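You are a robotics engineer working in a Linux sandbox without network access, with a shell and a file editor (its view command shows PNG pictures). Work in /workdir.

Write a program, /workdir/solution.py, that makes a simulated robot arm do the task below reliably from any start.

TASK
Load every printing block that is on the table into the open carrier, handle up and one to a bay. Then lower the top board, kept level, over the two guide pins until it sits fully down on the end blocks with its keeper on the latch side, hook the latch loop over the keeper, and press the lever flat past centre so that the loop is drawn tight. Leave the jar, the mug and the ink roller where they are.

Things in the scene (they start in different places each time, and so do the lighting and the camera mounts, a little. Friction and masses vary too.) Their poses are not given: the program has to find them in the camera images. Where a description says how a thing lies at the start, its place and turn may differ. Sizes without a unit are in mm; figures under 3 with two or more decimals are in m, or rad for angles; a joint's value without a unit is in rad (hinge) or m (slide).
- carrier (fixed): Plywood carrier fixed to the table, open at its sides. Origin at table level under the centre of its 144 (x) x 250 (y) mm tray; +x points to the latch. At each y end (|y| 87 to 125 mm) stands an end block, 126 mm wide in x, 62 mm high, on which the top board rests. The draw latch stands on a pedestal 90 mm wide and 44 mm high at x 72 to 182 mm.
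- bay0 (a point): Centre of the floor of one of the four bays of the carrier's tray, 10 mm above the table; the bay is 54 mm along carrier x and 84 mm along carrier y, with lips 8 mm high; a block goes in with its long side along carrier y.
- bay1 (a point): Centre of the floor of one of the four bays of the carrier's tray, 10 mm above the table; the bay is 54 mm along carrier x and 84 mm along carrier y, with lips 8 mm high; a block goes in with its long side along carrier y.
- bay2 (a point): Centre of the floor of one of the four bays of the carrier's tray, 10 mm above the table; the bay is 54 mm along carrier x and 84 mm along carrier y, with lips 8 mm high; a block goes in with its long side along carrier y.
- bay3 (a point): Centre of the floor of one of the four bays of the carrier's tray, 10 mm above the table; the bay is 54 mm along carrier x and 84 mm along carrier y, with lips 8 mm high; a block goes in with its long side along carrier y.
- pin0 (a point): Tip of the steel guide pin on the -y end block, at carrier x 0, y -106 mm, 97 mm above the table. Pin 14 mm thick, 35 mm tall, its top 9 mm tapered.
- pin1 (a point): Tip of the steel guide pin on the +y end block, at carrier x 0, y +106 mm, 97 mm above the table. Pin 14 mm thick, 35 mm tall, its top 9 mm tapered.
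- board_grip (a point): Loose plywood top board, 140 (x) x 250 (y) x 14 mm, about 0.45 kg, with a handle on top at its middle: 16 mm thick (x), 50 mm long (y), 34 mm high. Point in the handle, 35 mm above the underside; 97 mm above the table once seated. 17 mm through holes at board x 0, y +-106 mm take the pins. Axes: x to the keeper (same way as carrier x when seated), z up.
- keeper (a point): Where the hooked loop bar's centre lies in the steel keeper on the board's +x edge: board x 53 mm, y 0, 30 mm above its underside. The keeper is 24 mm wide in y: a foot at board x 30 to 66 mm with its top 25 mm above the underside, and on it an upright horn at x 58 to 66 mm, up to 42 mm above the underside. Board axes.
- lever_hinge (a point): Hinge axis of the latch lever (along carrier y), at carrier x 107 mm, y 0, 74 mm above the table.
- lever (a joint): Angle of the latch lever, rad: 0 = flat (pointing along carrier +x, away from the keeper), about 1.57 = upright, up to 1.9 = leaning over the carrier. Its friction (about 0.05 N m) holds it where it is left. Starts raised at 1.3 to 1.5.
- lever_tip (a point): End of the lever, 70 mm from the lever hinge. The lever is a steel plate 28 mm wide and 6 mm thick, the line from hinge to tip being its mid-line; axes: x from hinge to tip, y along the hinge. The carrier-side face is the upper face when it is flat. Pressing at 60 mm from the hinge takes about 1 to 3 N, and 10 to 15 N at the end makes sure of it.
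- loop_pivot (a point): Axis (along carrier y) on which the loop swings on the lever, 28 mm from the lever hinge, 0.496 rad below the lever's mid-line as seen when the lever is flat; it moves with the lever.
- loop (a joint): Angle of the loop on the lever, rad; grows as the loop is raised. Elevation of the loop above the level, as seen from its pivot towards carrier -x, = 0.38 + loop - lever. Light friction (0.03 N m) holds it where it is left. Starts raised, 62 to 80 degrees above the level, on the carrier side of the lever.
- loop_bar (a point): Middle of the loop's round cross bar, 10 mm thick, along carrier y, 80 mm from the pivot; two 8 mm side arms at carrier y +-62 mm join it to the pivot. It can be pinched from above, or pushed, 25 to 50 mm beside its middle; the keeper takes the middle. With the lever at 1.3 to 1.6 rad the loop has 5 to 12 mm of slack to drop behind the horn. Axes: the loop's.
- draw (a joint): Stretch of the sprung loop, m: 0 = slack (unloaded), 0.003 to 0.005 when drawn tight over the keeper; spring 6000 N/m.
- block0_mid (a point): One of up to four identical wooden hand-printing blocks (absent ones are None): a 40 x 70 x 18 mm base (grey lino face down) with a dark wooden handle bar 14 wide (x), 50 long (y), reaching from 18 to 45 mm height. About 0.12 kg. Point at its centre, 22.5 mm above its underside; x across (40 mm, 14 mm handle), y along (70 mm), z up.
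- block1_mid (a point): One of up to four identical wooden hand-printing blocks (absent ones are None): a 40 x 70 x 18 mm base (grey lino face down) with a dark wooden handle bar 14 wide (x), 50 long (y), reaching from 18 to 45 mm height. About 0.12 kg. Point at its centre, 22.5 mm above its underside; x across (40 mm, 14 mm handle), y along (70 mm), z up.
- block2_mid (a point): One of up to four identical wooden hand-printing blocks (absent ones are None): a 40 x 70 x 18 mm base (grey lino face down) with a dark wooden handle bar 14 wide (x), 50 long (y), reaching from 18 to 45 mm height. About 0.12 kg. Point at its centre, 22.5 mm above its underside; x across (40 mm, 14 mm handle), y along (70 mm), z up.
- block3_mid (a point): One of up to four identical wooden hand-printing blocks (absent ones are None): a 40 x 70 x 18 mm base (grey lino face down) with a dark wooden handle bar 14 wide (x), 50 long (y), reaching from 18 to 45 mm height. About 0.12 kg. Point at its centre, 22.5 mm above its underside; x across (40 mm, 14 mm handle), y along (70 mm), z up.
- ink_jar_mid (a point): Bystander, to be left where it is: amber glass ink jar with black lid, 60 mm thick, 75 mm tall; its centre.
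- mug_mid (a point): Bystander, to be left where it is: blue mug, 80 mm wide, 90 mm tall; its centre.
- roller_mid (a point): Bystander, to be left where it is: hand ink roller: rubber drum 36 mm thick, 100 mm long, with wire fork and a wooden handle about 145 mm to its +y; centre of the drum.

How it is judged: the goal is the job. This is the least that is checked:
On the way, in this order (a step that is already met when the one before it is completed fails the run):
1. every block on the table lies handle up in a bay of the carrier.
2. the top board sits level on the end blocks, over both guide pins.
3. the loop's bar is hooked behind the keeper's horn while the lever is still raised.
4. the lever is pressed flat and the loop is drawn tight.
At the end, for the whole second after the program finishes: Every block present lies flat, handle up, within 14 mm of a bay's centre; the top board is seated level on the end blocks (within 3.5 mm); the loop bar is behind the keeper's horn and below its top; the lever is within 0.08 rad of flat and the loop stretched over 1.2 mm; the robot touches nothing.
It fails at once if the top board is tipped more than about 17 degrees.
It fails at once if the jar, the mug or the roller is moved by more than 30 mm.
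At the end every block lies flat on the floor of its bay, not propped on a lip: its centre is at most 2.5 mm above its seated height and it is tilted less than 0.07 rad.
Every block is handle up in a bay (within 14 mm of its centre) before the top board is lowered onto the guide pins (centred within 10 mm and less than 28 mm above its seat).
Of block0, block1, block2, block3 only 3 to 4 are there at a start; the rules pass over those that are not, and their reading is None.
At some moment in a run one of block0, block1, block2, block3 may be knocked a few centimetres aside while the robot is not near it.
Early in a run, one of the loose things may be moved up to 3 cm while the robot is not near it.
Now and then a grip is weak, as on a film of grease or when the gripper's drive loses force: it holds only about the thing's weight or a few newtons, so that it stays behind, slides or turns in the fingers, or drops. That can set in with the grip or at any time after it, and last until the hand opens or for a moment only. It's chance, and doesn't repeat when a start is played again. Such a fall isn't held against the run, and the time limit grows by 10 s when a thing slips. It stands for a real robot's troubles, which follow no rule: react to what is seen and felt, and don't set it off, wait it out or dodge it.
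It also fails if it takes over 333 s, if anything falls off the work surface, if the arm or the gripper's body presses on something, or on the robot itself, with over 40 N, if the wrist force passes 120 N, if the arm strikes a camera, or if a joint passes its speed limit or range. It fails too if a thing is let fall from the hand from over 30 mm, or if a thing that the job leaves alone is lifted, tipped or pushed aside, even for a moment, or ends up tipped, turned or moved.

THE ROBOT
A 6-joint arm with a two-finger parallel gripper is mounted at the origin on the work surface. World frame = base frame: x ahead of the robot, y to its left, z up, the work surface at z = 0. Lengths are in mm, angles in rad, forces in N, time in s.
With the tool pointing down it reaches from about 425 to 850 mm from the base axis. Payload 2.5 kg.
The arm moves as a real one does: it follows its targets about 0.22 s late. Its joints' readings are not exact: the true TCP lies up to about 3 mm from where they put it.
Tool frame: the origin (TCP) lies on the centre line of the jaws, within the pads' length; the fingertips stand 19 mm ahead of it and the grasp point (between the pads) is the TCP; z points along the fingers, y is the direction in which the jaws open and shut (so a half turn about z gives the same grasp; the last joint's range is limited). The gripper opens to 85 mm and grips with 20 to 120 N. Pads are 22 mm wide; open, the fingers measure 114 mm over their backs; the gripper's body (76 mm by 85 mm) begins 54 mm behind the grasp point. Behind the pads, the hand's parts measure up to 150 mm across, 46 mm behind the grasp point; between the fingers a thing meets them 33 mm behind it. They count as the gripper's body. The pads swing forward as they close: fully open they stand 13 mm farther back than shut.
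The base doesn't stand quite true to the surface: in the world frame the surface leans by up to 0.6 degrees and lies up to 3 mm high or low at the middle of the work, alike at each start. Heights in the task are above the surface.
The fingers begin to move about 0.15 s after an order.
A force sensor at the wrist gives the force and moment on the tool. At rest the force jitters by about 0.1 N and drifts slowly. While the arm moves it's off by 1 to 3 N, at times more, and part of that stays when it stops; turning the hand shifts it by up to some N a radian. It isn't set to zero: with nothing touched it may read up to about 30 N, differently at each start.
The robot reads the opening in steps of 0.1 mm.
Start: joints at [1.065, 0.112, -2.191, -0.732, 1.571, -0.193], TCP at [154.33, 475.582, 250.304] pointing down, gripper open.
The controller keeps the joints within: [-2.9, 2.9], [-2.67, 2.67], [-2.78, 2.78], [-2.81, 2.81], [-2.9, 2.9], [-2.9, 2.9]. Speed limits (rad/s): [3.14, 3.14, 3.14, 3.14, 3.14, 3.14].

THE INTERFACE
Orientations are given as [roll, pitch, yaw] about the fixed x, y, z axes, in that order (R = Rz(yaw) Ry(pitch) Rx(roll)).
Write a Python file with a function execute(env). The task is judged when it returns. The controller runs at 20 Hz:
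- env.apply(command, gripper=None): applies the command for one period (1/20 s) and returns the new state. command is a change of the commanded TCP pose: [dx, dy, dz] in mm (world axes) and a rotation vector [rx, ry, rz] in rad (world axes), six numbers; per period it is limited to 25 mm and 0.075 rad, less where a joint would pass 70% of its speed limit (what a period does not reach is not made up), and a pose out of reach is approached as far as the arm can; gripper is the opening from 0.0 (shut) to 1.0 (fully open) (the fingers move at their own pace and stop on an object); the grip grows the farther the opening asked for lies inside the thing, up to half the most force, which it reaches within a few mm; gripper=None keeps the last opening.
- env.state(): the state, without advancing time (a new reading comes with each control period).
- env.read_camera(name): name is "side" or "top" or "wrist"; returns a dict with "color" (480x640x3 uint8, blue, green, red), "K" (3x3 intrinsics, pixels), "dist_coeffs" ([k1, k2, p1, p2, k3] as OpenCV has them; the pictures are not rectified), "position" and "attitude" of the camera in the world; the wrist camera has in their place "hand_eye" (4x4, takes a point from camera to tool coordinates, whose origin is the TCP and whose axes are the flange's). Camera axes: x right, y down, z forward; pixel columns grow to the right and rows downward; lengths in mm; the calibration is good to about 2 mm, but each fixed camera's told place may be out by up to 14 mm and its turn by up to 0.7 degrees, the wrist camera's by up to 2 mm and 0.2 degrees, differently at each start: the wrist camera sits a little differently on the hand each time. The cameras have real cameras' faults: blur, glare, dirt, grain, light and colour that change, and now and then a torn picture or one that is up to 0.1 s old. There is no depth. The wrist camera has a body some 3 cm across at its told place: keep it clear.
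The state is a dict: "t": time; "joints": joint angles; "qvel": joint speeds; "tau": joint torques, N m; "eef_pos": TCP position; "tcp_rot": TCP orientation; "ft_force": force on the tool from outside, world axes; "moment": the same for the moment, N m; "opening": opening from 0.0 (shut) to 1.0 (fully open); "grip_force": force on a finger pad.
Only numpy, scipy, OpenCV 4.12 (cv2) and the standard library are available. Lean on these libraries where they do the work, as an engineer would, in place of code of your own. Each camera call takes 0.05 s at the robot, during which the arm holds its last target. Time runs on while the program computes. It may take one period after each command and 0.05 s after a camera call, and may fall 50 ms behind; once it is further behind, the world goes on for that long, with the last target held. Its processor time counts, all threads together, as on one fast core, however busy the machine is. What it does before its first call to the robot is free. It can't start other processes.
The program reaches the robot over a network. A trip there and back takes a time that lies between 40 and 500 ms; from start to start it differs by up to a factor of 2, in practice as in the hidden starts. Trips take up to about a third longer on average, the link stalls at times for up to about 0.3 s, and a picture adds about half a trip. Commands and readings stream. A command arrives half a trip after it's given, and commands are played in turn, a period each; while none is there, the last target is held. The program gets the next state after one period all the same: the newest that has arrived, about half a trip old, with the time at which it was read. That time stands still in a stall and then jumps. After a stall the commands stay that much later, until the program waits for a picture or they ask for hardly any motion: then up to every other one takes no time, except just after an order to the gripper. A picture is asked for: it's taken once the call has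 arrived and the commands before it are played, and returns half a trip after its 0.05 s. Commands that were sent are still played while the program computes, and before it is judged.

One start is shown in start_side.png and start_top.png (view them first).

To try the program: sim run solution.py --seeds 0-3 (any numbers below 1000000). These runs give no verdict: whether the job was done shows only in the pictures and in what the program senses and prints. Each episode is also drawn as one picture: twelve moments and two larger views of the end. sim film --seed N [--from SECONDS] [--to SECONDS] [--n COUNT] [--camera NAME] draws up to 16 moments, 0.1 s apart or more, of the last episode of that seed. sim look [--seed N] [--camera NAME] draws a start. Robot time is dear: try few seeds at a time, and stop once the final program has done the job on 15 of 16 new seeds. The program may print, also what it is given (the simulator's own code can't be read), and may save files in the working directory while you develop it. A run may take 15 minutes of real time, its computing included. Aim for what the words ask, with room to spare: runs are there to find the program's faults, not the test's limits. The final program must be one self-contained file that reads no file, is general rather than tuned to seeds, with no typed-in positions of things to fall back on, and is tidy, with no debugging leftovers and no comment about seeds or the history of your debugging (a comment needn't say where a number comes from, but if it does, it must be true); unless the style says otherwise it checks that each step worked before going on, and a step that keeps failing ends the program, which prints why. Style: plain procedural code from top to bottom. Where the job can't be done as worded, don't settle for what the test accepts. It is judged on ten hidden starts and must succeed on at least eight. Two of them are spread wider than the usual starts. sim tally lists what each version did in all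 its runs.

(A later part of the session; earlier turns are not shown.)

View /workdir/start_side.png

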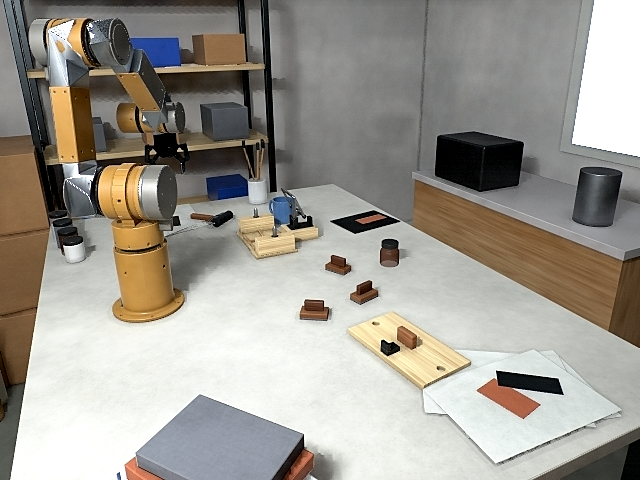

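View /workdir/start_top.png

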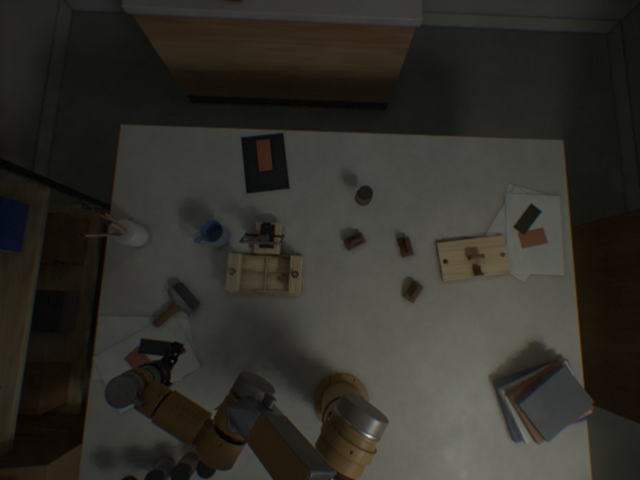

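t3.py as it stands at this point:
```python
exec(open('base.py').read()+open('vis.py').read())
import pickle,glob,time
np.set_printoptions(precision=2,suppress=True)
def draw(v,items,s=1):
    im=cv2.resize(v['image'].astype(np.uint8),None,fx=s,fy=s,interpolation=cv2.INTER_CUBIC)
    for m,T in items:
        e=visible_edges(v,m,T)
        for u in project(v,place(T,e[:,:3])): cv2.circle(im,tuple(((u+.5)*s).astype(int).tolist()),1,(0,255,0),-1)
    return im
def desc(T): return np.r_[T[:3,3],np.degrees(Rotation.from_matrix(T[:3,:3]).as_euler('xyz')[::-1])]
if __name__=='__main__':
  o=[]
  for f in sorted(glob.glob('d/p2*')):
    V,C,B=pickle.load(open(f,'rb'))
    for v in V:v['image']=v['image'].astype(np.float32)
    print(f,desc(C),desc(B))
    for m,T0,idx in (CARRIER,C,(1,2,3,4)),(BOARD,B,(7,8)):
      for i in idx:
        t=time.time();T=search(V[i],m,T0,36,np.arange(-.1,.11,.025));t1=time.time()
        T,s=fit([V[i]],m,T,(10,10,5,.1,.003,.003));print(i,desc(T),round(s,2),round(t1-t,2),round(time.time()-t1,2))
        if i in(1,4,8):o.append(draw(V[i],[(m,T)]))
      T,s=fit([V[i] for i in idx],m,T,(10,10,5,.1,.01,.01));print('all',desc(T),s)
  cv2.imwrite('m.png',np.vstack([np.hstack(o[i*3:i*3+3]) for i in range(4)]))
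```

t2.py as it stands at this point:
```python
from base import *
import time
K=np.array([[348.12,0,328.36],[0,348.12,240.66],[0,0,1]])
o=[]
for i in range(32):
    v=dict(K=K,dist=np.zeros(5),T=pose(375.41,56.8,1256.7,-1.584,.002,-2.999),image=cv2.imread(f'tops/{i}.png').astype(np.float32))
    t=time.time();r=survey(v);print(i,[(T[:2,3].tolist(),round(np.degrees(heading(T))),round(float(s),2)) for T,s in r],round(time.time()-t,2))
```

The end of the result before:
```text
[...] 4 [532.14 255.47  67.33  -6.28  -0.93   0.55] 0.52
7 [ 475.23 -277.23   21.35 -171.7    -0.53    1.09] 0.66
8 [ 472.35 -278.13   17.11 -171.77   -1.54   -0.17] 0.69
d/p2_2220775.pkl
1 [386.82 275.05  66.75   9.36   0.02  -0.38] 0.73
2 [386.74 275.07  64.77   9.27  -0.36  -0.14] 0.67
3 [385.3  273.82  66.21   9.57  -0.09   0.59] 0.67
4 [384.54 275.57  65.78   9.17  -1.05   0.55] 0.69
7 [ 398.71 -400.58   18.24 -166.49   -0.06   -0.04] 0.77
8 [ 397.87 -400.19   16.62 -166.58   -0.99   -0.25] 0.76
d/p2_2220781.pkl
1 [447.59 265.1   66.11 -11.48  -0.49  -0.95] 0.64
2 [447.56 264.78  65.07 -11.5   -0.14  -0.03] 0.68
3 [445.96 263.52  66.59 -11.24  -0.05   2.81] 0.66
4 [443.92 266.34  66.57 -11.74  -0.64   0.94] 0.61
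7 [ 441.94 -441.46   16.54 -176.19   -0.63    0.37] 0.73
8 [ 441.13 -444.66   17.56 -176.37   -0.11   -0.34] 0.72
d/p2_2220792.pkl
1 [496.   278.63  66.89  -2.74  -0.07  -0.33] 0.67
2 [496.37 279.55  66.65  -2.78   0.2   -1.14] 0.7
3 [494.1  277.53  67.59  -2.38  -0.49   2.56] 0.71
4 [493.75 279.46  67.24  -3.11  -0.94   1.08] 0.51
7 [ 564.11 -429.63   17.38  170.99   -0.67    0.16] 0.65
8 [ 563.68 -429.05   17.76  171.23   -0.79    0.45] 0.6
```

```bash
cd /workdir; cat > vis2.py <<'E'

BLOCK_LOOK = [(-20, 20, -35, 35, 1, 1)]

def inside(T, points, box, margin=0.0):
    p = place(np.linalg.inv(T), points)[..., :len(box) // 2]
    return np.all((p > np.array(box[0::2]) - margin) & (p < np.array(box[1::2]) + margin), axis=-1)

def block_hints(view, xs, ys, keep_out=()):
    """Block-like patches, best first, as (pose, score)."""
    plan = plan_view(view, xs, ys, 22)
    warm, dark = cv2.split(plan_features(plan))
    score, angle = match(np.dstack([warm * np.minimum(3 * dark, 1), dark]), BLOCK_LOOK, np.radians(np.arange(0, 180, 12.0)), xs[1] - xs[0])
    X, Y = np.meshgrid(xs, ys, indexing="ij")
    points = np.stack([X, Y, np.full(X.shape, 22.0)], -1)
    uv = project(view, points)
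    free = np.all((uv > 0) & (uv < (640, 480)), axis=-1) & (np.hypot(X, Y) > 360) & (np.hypot(X, Y) < 860)
    free &= (cv2.blur(warm, (5, 5)) > 0.12) & (cv2.blur(dark, (5, 5)) > 0.12)
    for T, box in keep_out:
        free &= ~inside(T, points, box)
    hints = []
    while (score * free).max() > 0.4:
        i = np.unravel_index(np.argmax(score * free), score.shape)
        hints.append((pose(X[i], Y[i], 0, angle[i]), score[i], cv2.blur(warm, (5, 5))[i], cv2.blur(dark, (5, 5))[i]))
        free &= np.hypot(X - X[i], Y - Y[i]) > 48
    return hints

HINGE = np.array([107.0, 0, 74])
def ray(angle):
    return np.stack([np.cos(angle), np.zeros_like(angle), np.sin(angle)], -1)

def loop_pivot(lever):
    return HINGE + 28 * ray(lever - 0.496)

def loop_bar(lever, elevation):
    return loop_pivot(lever) + 80 * ray(np.pi - elevation)

def rod_score(view, C, a, b, radius, n):
    a, b = place(C, a)[:, None], place(C, b)[:, None]
    axis = a + np.linspace(0, 1, n)[:, None] * (b - a)
    side = np.cross(b - a, axis - view["T"][:3, 3])
    side /= np.linalg.norm(side, axis=-1, keepdims=True)
    ends = project(view, b) - project(view, a)
    normals = ends[..., ::-1] * (1, -1) / (np.linalg.norm(ends, axis=-1, keepdims=True) + 1e-9)
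    return sum(np.tanh(contrast(view, 1.5, project(view, axis + s * radius * side), normals) / 0.12).sum(1) for s in (-1, 1))

def read_latch(view, C, levers, elevations):
    lever, elevation = (a.ravel() for a in np.meshgrid(levers, elevations))
    pivot, bar, y = loop_pivot(lever), loop_bar(lever, elevation), np.array([0, 1.0, 0])
    score = 0
    for s in -1, 1:
        score += rod_score(view, C, pivot + 20 * s * y, pivot + 54 * s * y, 4, 6)
        score += rod_score(view, C, bar + 16 * s * y, bar + 56 * s * y, 5, 6)
        score += rod_score(view, C, 0.8 * pivot + 0.2 * bar + 62 * s * y, 0.1 * pivot + 0.9 * bar + 62 * s * y, 4, 5)
    best = np.argmax(score)
    return lever[best], elevation[best], score[best] / 68
E
cat > t5.py <<'E'
from t3 import *
exec(open('vis2.py').read())
K=np.array([[348.12,0,328.36],[0,348.12,240.66],[0,0,1]])
for i in range(32):
    v=dict(K=K,dist=np.zeros(5),T=pose(375.41,56.8,1256.7,-1.584,.002,-2.999),image=cv2.imread(f'tops/{i}.png').astype(np.float32))
    (C,_),(B,_)=survey(v)
    h=block_hints(v,np.arange(200,950,5.),np.arange(-750,750,5.),[(C,(-80,80,-135,135)),(C,(70,195,-70,70)),(B,(-75,75,-130,130))])
    print(i,' '.join('(%d,%d %.2f w%.1f d%.1f)'%(T[0,3],T[1,3],s,w,d) for T,s,w,d in h))
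o=[]
for f in sorted(glob.glob('d/p2*')):
    V,C,B=pickle.load(open(f,'rb'))
    for v in V:v['image']=v['image'].astype(np.float32)
    C=search(V[4],CARRIER,C,36,np.arange(-.1,.11,.025));C,s=fit([V[4]],CARRIER,C,(10,10,5,.1,.003,.003))
    t=time.time();l,e,s=read_latch(V[4],C,np.arange(1.0,1.9,.02),np.arange(.6,1.7,.015));print(l,np.degrees(e),s,time.time()-t)
    im=V[4]['image'].astype(np.uint8)
    p,b=loop_pivot(l),loop_bar(l,e);y=np.array([0,62,0])
    cv2.polylines(im,[project(V[4],place(C,[p+y,p-y,b-y,b+y])).round().astype(np.int32)],True,(0,255,0));o.append(im)
    for v in V[5:7]:
        x,y=v['tool'][:2,3];t=time.time()
        items=[]
        for T,s,w,d in block_hints(v,np.arange(x-250,x+250,5.),np.arange(y-250,y+250,5.),[(C,(-80,80,-135,135)),(C,(70,195,-70,70)),(B,(-75,75,-130,130))]):
            T=search(v,BLOCK,pose(0,0,3.5)@T,12,np.arange(-.24,.25,.06));T,q=fit([v],BLOCK,T,(5,5,2,.1,.005,.005));items.append((BLOCK,T))
            print('  ',desc(T),'%.2f w%.1f d%.1f'%(s,w,d),round(q,2))
        print(time.time()-t);o.append(draw(v,items))
cv2.imwrite('m.png',np.vstack([np.hstack(o[i*3:i*3+3]) for i in range(4)]))
E
python3 t5.py
```

View /workdir/m.png

```text
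0 (460,40 0.94 w0.7 d0.9) (605,-215 0.94 w0.9 d1.0) (605,-115 0.90 w0.8 d1.0) (450,-95 0.82 w0.9 d1.0) (310,545 0.77 w1.0 d0.8) (750,-115 0.62 w0.1 d1.0) (205,655 0.46 w0.3 d0.6)
1 (520,-50 0.96 w1.0 d1.0) (645,-245 0.94 w0.9 d1.0) (415,-210 0.90 w1.0 d1.0) (270,515 0.79 w1.0 d0.8) (770,-170 0.71 w0.2 d1.0) (215,-690 0.70 w0.2 d0.5) (360,455 0.45 w0.2 d1.0) (385,500 0.42 w0.1 d0.9)
2 (520,-155 0.96 w0.9 d1.0) (570,-260 0.94 w0.9 d1.0) (350,-265 0.93 w0.9 d1.0) (415,-170 0.91 w0.9 d1.0) (240,555 0.69 w1.0 d0.8) (720,-60 0.63 w0.1 d1.0) (555,-655 0.61 w1.0 d0.6) (210,660 0.53 w0.2 d1.0) (340,520 0.48 w0.2 d1.0) (345,570 0.45 w0.2 d1.0)
3 (565,-265 0.96 w0.8 d0.9) (575,-160 0.96 w0.9 d1.0) (665,-255 0.93 w0.7 d1.0) (330,515 0.73 w0.9 d0.7) (770,-205 0.62 w0.1 d1.0) (220,650 0.52 w0.2 d0.8) (220,530 0.50 w0.1 d1.0)
4 (410,-195 0.96 w0.8 d1.0) (670,-225 0.95 w0.9 d1.0) (610,-25 0.91 w0.9 d1.0) (520,-85 0.91 w0.9 d1.0) (285,585 0.72 w0.9 d0.7) (735,-90 0.66 w0.1 d1.0) (205,625 0.47 w0.2 d1.0) (345,495 0.46 w0.2 d1.0) (545,-665 0.43 w1.0 d0.8) (380,530 0.42 w0.2 d1.0) (200,560 0.42 w0.4 d0.9)
5 (590,-90 0.93 w0.9 d1.0) (680,-40 0.92 w0.9 d1.0) (465,15 0.92 w0.8 d1.0) (300,560 0.75 w0.9 d0.7) (800,-155 0.69 w0.2 d1.0) (210,-650 0.58 w0.2 d0.4) (205,645 0.44 w0.2 d0.8)
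6 (515,-205 0.93 w0.9 d1.0) (660,-160 0.90 w0.9 d1.0) (410,-115 0.89 w1.0 d1.0) (600,-85 0.79 w0.9 d1.0) (290,580 0.75 w1.0 d0.8) (750,-155 0.57 w0.2 d1.0) (555,-655 0.48 w1.0 d0.6) (205,655 0.48 w0.6 d0.8) (430,-645 0.47 w0.2 d0.2) (400,565 0.44 w0.1 d1.0) (440,-720 0.42 w0.1 d0.2) (335,560 0.40 w0.9 d0.7) (495,-310 0.40 w0.2 d0.5)
7 (640,-120 0.95 w1.0 d1.0) (565,-245 0.94 w1.0 d1.0) (660,-225 0.91 w1.0 d1.0) (475,-95 0.91 w0.9 d1.0) (305,565 0.72 w0.9 d0.8) (755,-195 0.71 w0.2 d1.0) (215,630 0.55 w0.2 d0.9) (210,565 0.50 w0.2 d0.8) (360,470 0.45 w0.2 d1.0) (400,510 0.41 w0.1 d1.0)
8 (640,-130 0.94 w1.0 d1.0) (470,35 0.93 w1.0 d1.0) (500,-115 0.90 w1.0 d1.0) (730,-120 0.83 w0.5 d1.0) (400,-275 0.83 w1.0 d1.0) (550,-660 0.75 w1.0 d0.7) (235,580 0.69 w0.9 d0.9) (215,670 0.57 w0.2 d1.0) (285,575 0.54 w0.9 d0.9) (355,540 0.45 w0.2 d1.0) (400,-225 0.43 w0.3 d0.5) (360,-520 0.42 w0.3 d0.3) (360,590 0.42 w0.2 d1.0)
9 (420,-145 0.93 w0.6 d0.9) (675,-195 0.92 w0.7 d1.0) (660,60 0.90 w0.8 d1.0) (415,-265 0.77 w0.3 d1.0) (280,540 0.72 w0.9 d0.7) (770,-95 0.58 w0.1 d0.9) (505,-315 0.47 w0.2 d0.4)
10 (545,-75 0.94 w0.9 d1.0) (670,-220 0.91 w0.9 d1.0) (530,-210 0.88 w0.9 d1.0) (340,610 0.74 w0.9 d0.6) (565,-645 0.61 w1.0 d0.7) (755,-135 0.55 w0.2 d0.9) (220,685 0.54 w0.4 d0.9) (225,565 0.46 w0.2 d1.0) (395,515 0.41 w0.2 d0.9)
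11 (340,540 0.76 w0.8 d0.7) (590,-285 0.62 w0.1 d0.7) (545,-195 0.52 w0.1 d0.7) (745,-190 0.47 w0.1 d0.8) (205,610 0.44 w0.3 d0.7)
12 (600,25 0.95 w0.9 d1.0) (660,-205 0.93 w0.9 d1.0) (455,-5 0.92 w1.0 d1.0) (420,-90 0.88 w0.9 d1.0) (280,535 0.78 w1.0 d0.8) (745,-110 0.66 w0.1 d1.0) (210,-645 0.64 w0.2 d0.6) (385,520 0.51 w0.1 d1.0) (210,655 0.50 w0.3 d0.8) (570,-640 0.50 w1.0 d0.8)
13 (650,-265 0.92 w0.7 d1.0) (640,-40 0.92 w0.7 d1.0) (505,-95 0.91 w0.6 d0.9) (365,520 0.78 w0.9 d0.7) (720,-130 0.56 w0.1 d1.0) (210,625 0.49 w0.2 d0.8) (205,570 0.44 w0.2 d0.8) (460,480 0.43 w0.1 d1.0) (430,435 0.41 w0.2 d1.0)
14 (530,-165 0.94 w0.8 d1.0) (420,-275 0.80 w0.4 d1.0) (600,-250 0.77 w0.7 d1.0) (340,600 0.75 w0.9 d0.8) (635,-180 0.75 w0.7 d1.0) (780,-165 0.67 w0.2 d1.0) (215,575 0.56 w0.2 d1.0) (385,505 0.48 w0.2 d1.0) (215,690 0.47 w0.3 d0.9) (430,540 0.42 w0.1 d1.0)
15 (510,-280 0.97 w1.0 d1.0) (465,-50 0.97 w0.9 d1.0) (625,-160 0.96 w1.0 d1.0) (325,545 0.76 w0.9 d0.7) (775,-200 0.65 w0.2 d1.0) (215,550 0.56 w0.2 d1.0) (420,530 0.50 w0.2 d1.0) (220,610 0.50 w0.1 d1.0) (400,485 0.45 w0.2 d1.0)
16 (450,-135 0.96 w1.0 d1.0) (480,-240 0.90 w0.9 d0.9) (610,-240 0.89 w1.0 d1.0) (660,-145 0.88 w1.0 d1.0) (295,500 0.77 w1.0 d0.7) (700,-220 0.53 w0.1 d1.0) (400,485 0.50 w0.2 d1.0)
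17 (615,-85 0.94 w0.8 d1.0) (450,-55 0.92 w0.9 d1.0) (525,-210 0.89 w0.8 d1.0) (420,-260 0.83 w0.8 d1.0) (295,535 0.78 w1.0 d0.8) (735,-215 0.59 w0.2 d1.0) (220,630 0.51 w0.2 d1.0) (390,490 0.43 w0.1 d1.0) (205,555 0.41 w0.2 d1.0) (425,-310 0.40 w0.4 d0.6)
18 (470,-135 0.92 w0.8 d1.0) (675,-10 0.91 w0.7 d1.0) (525,-275 0.87 w0.9 d1.0) (665,-160 0.86 w0.6 d0.9) (390,560 0.75 w0.9 d0.7) (220,650 0.53 w0.2 d0.9) (225,540 0.49 w0.2 d1.0) (740,-120 0.47 w0.1 d0.9) (610,-335 0.45 w0.3 d0.5)
19 (485,-10 0.96 w0.9 d1.0) (695,15 0.94 w1.0 d1.0) (600,-160 0.93 w0.7 d1.0) (380,-170 0.91 w0.9 d1.0) (270,505 0.78 w1.0 d0.7) (750,-185 0.70 w0.3 d1.0) (560,-650 0.57 w1.0 d0.6) (205,645 0.44 w0.3 d0.6) (375,490 0.41 w0.1 d0.9) (475,-215 0.40 w0.3 d0.4) (400,-215 0.40 w0.3 d0.4)
20 (635,-235 0.88 w0.5 d1.0) (485,-145 0.88 w0.5 d1.0) (550,-60 0.86 w0.5 d1.0) (345,595 0.78 w0.9 d0.8) (715,-135 0.52 w0.2 d1.0) (220,655 0.47 w0.2 d0.7) (210,585 0.47 w0.1 d0.8) (475,445 0.45 w0.2 d0.3) (585,-630 0.43 w0.7 d0.4)
21 (555,-115 0.96 w1.0 d1.0) (430,50 0.96 w1.0 d1.0) (500,-260 0.94 w1.0 d1.0) (255,630 0.74 w0.9 d0.7) (720,-145 0.68 w0.2 d1.0) (570,-640 0.55 w0.8 d0.5) (325,540 0.45 w0.1 d1.0) (355,580 0.45 w0.2 d1.0)
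22 (540,-195 0.92 w0.9 d1.0) (410,-170 0.87 w0.7 d1.0) (480,-105 0.85 w0.9 d1.0) (235,555 0.76 w1.0 d0.8) (700,-110 0.52 w0.1 d1.0) (390,-295 0.49 w0.3 d0.4) (320,515 0.43 w0.1 d1.0) (330,565 0.43 w0.1 d1.0) (305,340 0.41 w0.3 d0.6) (350,-530 0.41 w0.2 d0.4) (210,640 0.41 w0.2 d0.5)
23 (690,-185 0.96 w1.0 d0.9) (540,-265 0.95 w1.0 d0.9) (600,55 0.93 w1.0 d1.0) (340,580 0.77 w0.9 d0.8) (755,-90 0.66 w0.1 d0.7) (745,-40 0.54 w0.1 d0.6) (215,670 0.51 w0.2 d0.9) (220,550 0.51 w0.2 d1.0) (440,550 0.48 w0.1 d1.0) (565,-645 0.47 w1.0 d0.5) (420,485 0.46 w0.3 d0.9) (565,-430 0.44 w0.3 d0.1) (625,-525 0.43 w0.1 d0.1)
24 (625,-160 0.94 w1.0 d1.0) (460,-175 0.93 w0.9 d1.0) (380,-300 0.89 w1.0 d1.0) (595,-275 0.89 w1.0 d1.0) (305,600 0.73 w1.0 d0.9) (750,-115 0.65 w0.2 d1.0) (210,630 0.56 w0.2 d1.0) (350,500 0.50 w0.3 d1.0) (210,565 0.48 w0.4 d0.7) (390,530 0.44 w0.3 d1.0)
25 (690,20 0.95 w0.9 d1.0) (450,-160 0.95 w0.9 d1.0) (590,-50 0.94 w0.9 d1.0) (690,-175 0.83 w1.0 d1.0) (315,475 0.75 w0.9 d0.7) (220,-655 0.64 w0.2 d0.7) (215,715 0.60 w0.1 d0.2) (760,-80 0.55 w0.1 d0.9) (210,550 0.52 w0.3 d0.8) (215,620 0.50 w0.2 d0.8) (215,-705 0.48 w0.1 d0.7)
26 (675,-175 0.92 w0.8 d1.0) (520,-40 0.91 w0.6 d1.0) (615,-80 0.91 w0.7 d1.0) (380,600 0.75 w0.9 d0.8) (780,-145 0.55 w0.2 d1.0) (215,555 0.48 w0.2 d0.9) (555,-655 0.45 w1.0 d0.7)
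27 (680,-225 0.93 w0.9 d1.0) (580,-45 0.88 w1.0 d1.0) (770,-140 0.79 w0.3 d1.0) (340,525 0.78 w1.0 d0.7) (520,-120 0.75 w1.0 d0.9) (215,660 0.52 w0.3 d0.9) (220,535 0.49 w0.1 d1.0) (435,475 0.44 w0.1 d1.0)
28 (480,20 0.91 w0.9 d1.0) (680,0 0.90 w1.0 d1.0) (610,-215 0.88 w0.9 d1.0) (470,-185 0.78 w0.9 d1.0) (310,530 0.75 w1.0 d0.7) (735,-125 0.60 w0.1 d1.0) (205,615 0.50 w0.6 d0.7) (545,-665 0.43 w0.8 d0.5)
29 (480,-170 0.94 w1.0 d1.0) (705,5 0.93 w1.0 d1.0) (655,-275 0.91 w1.0 d1.0) (260,520 0.80 w1.0 d0.7) (755,-135 0.77 w0.4 d1.0) (360,505 0.55 w0.3 d1.0) (530,-365 0.52 w0.4 d0.4) (345,455 0.46 w0.5 d1.0) (480,-360 0.42 w0.4 d0.4)
30 (395,-200 0.93 w0.9 d1.0) (585,-265 0.92 w0.9 d1.0) (445,-80 0.90 w0.9 d1.0) (755,-150 0.64 w0.2 d1.0) (285,575 0.51 w0.1 d1.0) (205,-690 0.49 w0.1 d0.3) (200,590 0.48 w1.0 d0.6) (485,-310 0.46 w0.5 d0.4) (280,630 0.42 w0.1 d1.0)
31 (620,-70 0.93 w0.7 d0.9) (535,-150 0.90 w0.4 d1.0) (600,-260 0.90 w0.5 d1.0) (540,-25 0.89 w0.5 d1.0) (295,630 0.76 w0.9 d0.8) (545,-650 0.69 w1.0 d0.6) (710,-120 0.60 w0.2 d0.9) (385,580 0.47 w0.1 d1.0) (200,670 0.45 w0.3 d0.9) (360,535 0.42 w0.2 d1.0)
1.5000000000000004 63.5983152595214 0.6776451597828056 0.05163097381591797
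   [452.22  33.3    1.53  50.83   0.04  -0.  ] 0.92 w1.0 d1.0 0.55
   [ 600.62 -119.95    2.24   79.73    0.04    0.05] 0.89 w0.9 d1.0 0.56
   [ 605.27 -226.91    2.47    0.17    0.19    0.02] 0.89 w0.7 d1.0 0.71
   [ 442.59 -105.46    2.91  149.4    -0.03   -0.01] 0.77 w0.9 d1.0 0.51
   [344.99 105.02   3.5   36.     0.     0.  ] 0.53 w0.1 d0.8 0.0
   [ 352.99 -236.98    3.5    94.25    0.      0.  ] 0.49 w0.2 d1.0 0.0
0.22718453407287598
   [ 598.79 -122.4    -1.29   79.6     0.1     0.07] 0.91 w1.0 d1.0 0.58
   [ 603.69 -229.03    0.63    0.15    0.1     0.03] 0.79 w0.6 d0.8 0.7
   [451.49  32.35   3.35  50.64   0.09  -0.03] 0.69 w1.0 d1.0 0.55
   [ 441.02 -105.03    3.54  149.56    0.06    0.01] 0.56 w0.8 d0.8 0.61
0.20666813850402832
1.3600000000000003 74.77099226457247 0.8286922822724451 0.0439915657043457
   [ 538.41 -177.63    1.62   -0.79    0.05    0.03] 0.87 w0.9 d1.0 0.54
   [464.77 -74.26   2.07  51.71  -0.04  -0.02] 0.74 w0.6 d1.0 0.78
   [ 405.03 -153.5     1.75  119.7     0.1    -0.01] 0.72 w0.5 d1.0 0.58
   [ 416.67 -267.75    3.62   84.47    0.01    0.  ] 0.53 w0.6 d0.8 0.18
   [647.28 -45.18   3.67  47.94  -0.01  -0.  ] 0.46 w0.1 d0.9 0.14
0.24120211601257324
   [ 535.93 -178.76    0.33   -0.22    0.03    0.04] 0.88 w0.9 d1.0 0.57
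   [462.85 -75.29   0.92  52.83   0.09  -0.1 ] 0.66 w0.6 d1.0 0.68
   [ 402.95 -154.49    2.14  117.31   -0.02    0.02] 0.61 w0.8 d0.9 0.68
0.16447734832763672
1.3600000000000003 77.34930234266116 0.6307149952203599 0.04474329948425293
   [413.85 -79.26   2.07 112.29   0.    -0.03] 0.86 w0.9 d1.0 0.77
   [ 606.96 -269.79    3.91   84.99   -0.01    0.02] 0.85 w0.9 d1.0 0.54
   [ 524.83 -188.33    3.22   87.64    0.01    0.05] 0.82 w1.0 d1.0 0.58
   [ 415.44 -236.7     2.79    7.86    0.      0.01] 0.81 w1.0 d1.0 0.61
   [ 349.99 -237.      3.5    94.25    0.      0.  ] 0.46 w0.2 d1.0 0.0
   [343.99  95.     3.5   89.12   0.     0.  ] 0.40 w0.2 d1.0 0.0
0.20685863494873047
   [ 524.73 -188.92    2.99   87.22   -0.      0.06] 0.84 w1.0 d1.0 0.41
   [ 414.55 -238.24    1.59    8.26    0.07   -0.04] 0.59 w0.7 d1.0 0.62
   [418.   -82.     3.5  116.56   0.     0.  ] 0.56 w0.5 d1.0 0.0
   [ 605.46 -276.35    3.34   78.86    0.01    0.01] 0.49 w1.0 d1.0 0.38
0.17157626152038574
1.4600000000000004 64.45775195221763 0.6984166701253179 0.04566049575805664
   [ 413.96 -128.67    2.5   146.25    0.03   -0.04] 0.85 w1.0 d1.0 0.5
   [ 523.74 -216.61    2.23   79.22   -0.02   -0.01] 0.83 w1.0 d1.0 0.61
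   [608.79 -90.58   1.5  107.43   0.02   0.05] 0.73 w0.9 d1.0 0.61
   [ 670.28 -162.52    3.4    11.17    0.02    0.03] 0.53 w0.8 d1.0 0.45
   [ 345.99 -236.99    3.5    94.25    0.      0.  ] 0.48 w0.2 d1.0 0.0
   [354.99 105.01   3.5   36.     0.     0.  ] 0.40 w0.1 d0.8 0.0
0.2138383388519287
   [ 669.96 -160.04    4.47   17.41    0.04   -0.07] 0.81 w0.6 d1.0 0.46
   [ 536.62 -155.41    1.09   77.89    0.09    0.06] 0.78 w1.0 d1.0 0.48
   [607.64 -91.28  -0.07 108.11   0.11   0.08] 0.69 w1.0 d1.0 0.78
   [ 412.86 -128.16    2.84  147.56   -0.05   -0.02] 0.51 w1.0 d0.6 0.71
0.19550442695617676
```

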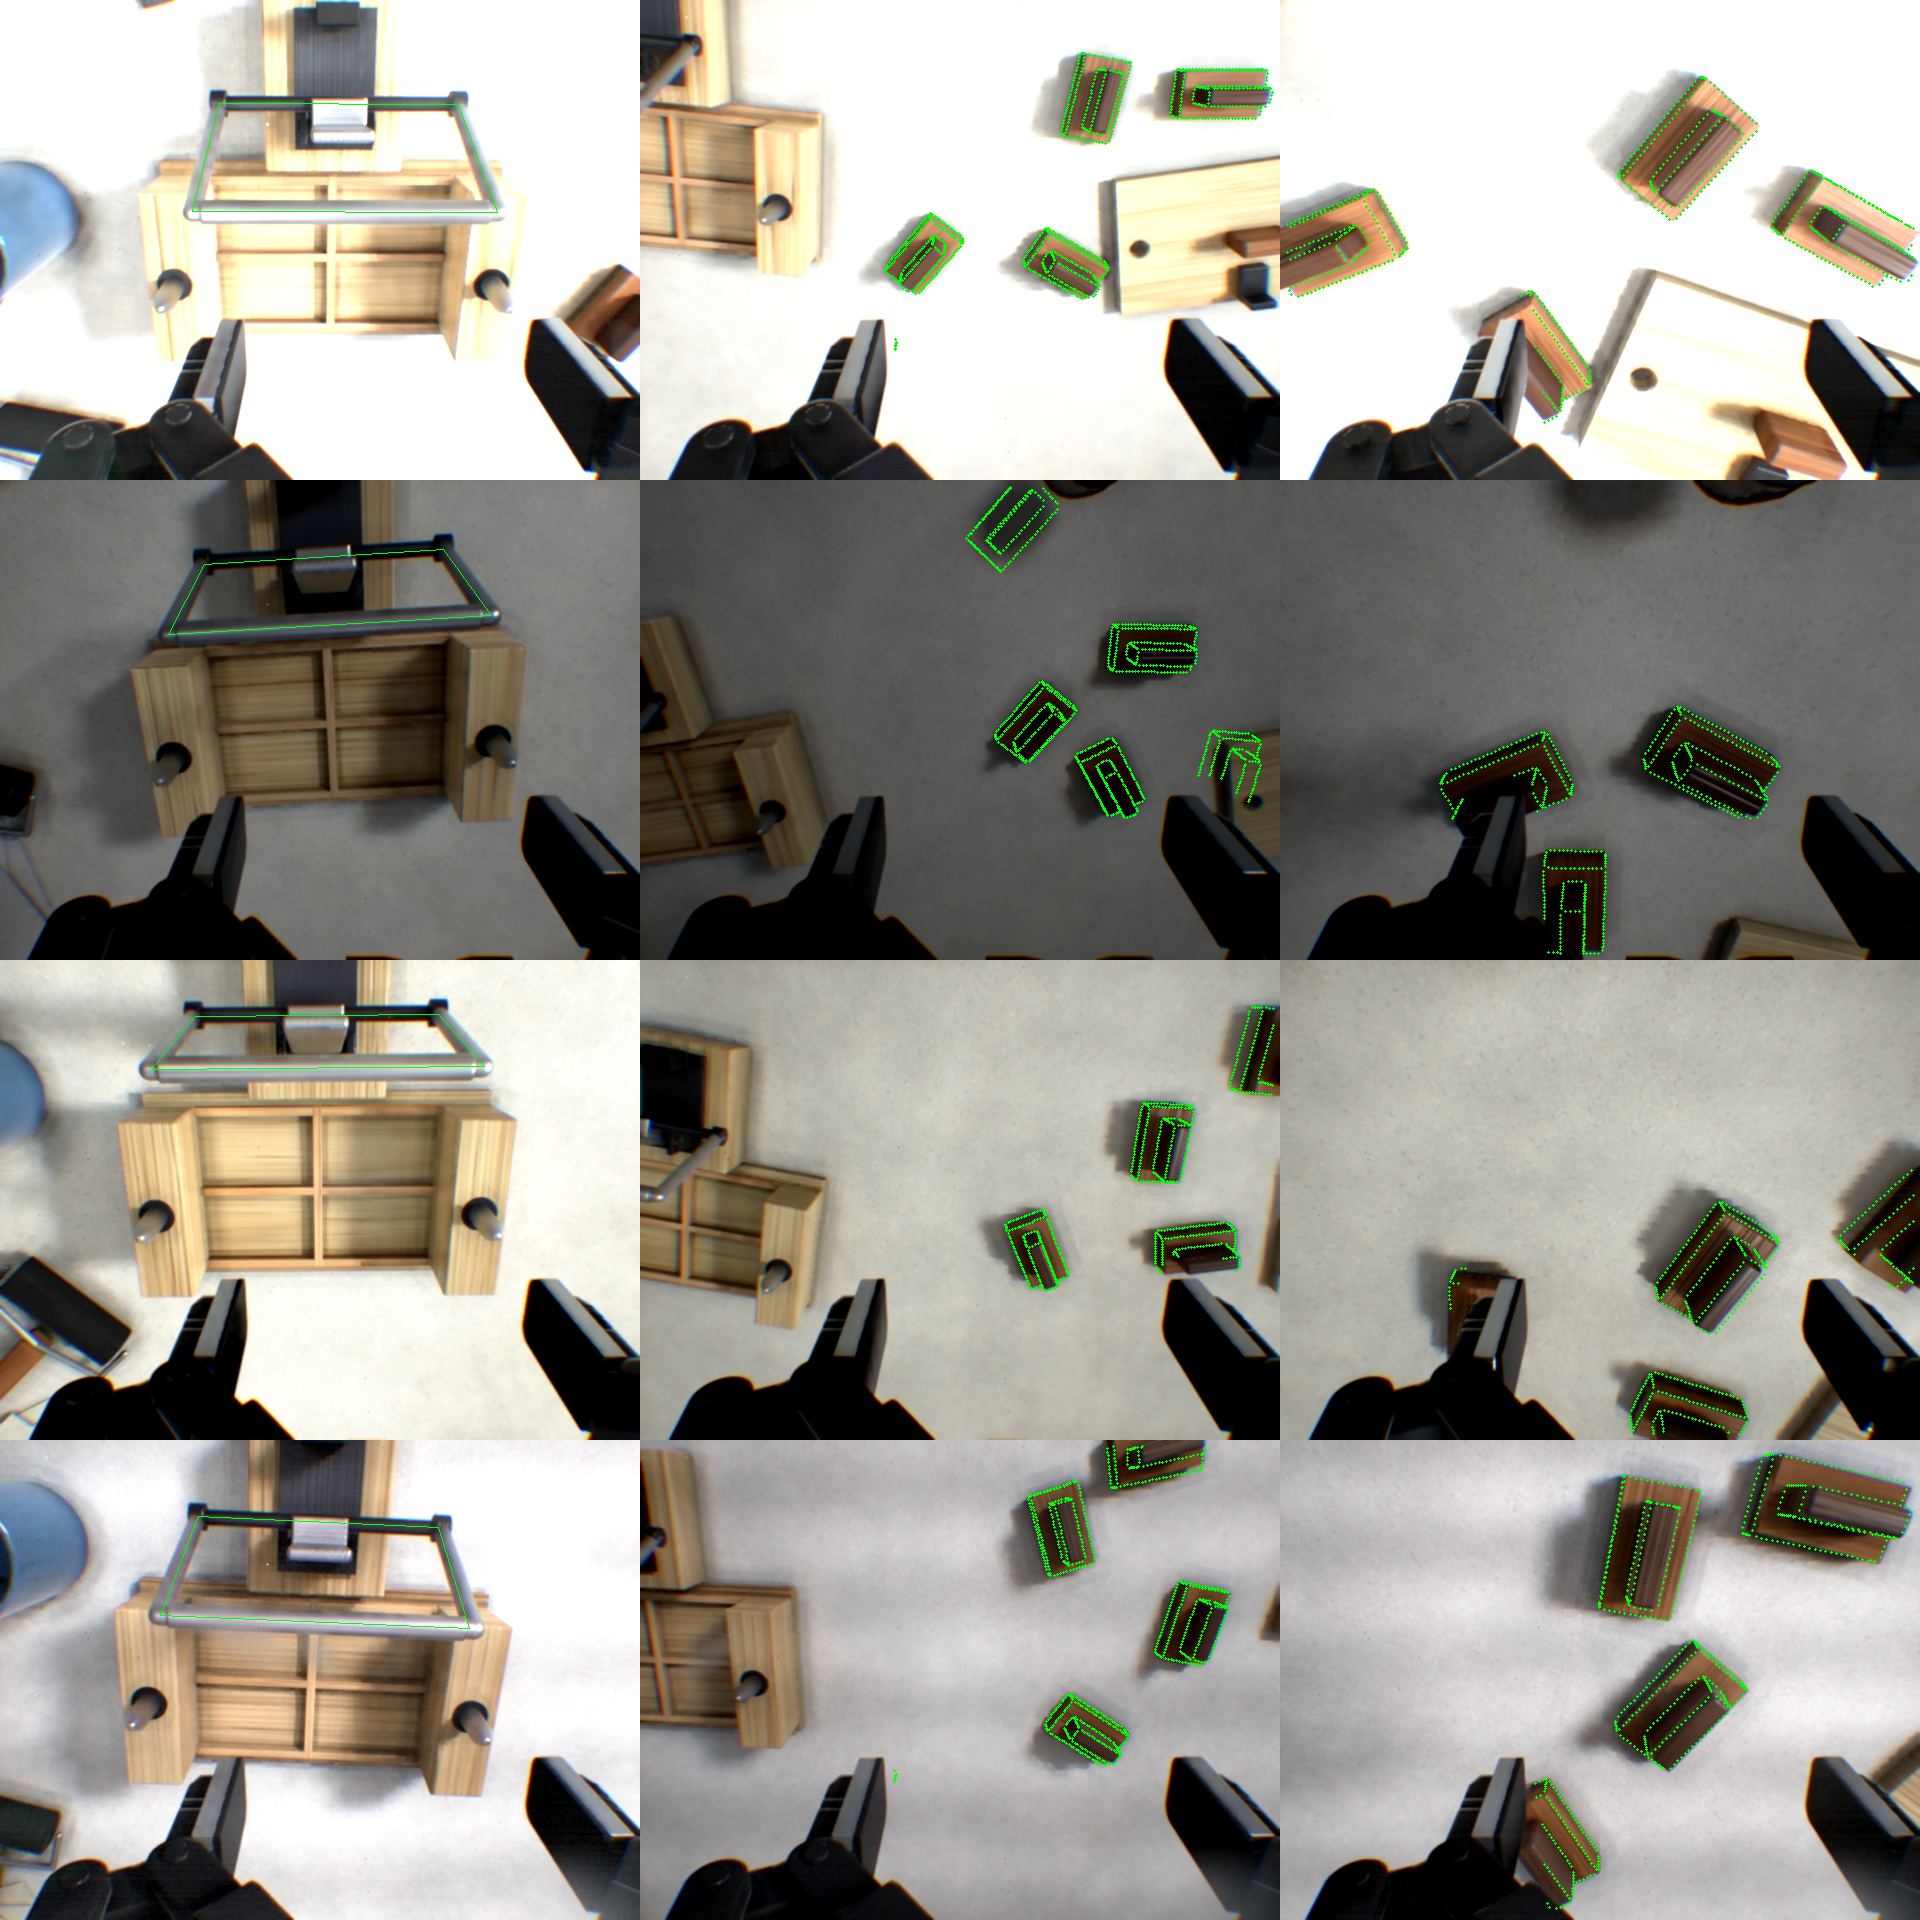

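```bash
cd /workdir; cat > t6.py <<'E'
import pickle,glob,numpy as np
from scipy.optimize import least_squares
o,l=pickle.load(open(glob.glob('d/probe*')[0],'rb'))
q=np.array([s['joints'] for s in l]);p=np.array([s['eef_pos'] for s in l])
def fk(x,j2,j3): return x[0]*np.sin(j2)+x[1]*np.sin(j2-j3)+x[2], x[3]+x[0]*np.cos(j2)+x[1]*np.cos(j2-j3)
r=p[:,0]*np.cos(q[:,0])+p[:,1]*np.sin(q[:,0]);lat=-p[:,0]*np.sin(q[:,0])+p[:,1]*np.cos(q[:,0])
s=least_squares(lambda x:np.r_[fk(x,q[:,1],q[:,2])[0]-r,fk(x,q[:,1],q[:,2])[1]-p[:,2]],[400,400,100,100]);print(s.x,abs(s.fun).max(),lat.mean())
for z in 40,150,250,360:
  print(z,[(R,least_squares(lambda j:np.array(fk(s.x,*j))-(np.sqrt(R*R-lat.mean()**2),z),[.4,-2]).x.round(2).tolist()) for R in (340,380,425,700,800)])
E
python3 t6.py
```

```text
[354.16768179 303.27880033 226.44834877 101.75792858] 1.8223372332970484 95.79251789960959
40 [(340, [1.16, -2.82]), (380, [0.96, -2.69]), (425, [0.86, -2.55]), (700, [1.0, -1.55]), (800, [1.2, -1.04])]
150 [(340, [0.17, -2.84]), (380, [0.23, -2.71]), (425, [0.29, -2.56]), (700, [0.77, -1.56]), (800, [1.01, -1.05])]
250 [(340, [-0.44, -2.61]), (380, [-0.26, -2.53]), (425, [-0.1, -2.41]), (700, [0.6, -1.47]), (800, [0.89, -0.94])]
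360 [(340, [-0.61, -2.29]), (380, [-0.46, -2.23]), (425, [-0.3, -2.14]), (700, [0.5, -1.25]), (800, [0.85, -0.64])]
```

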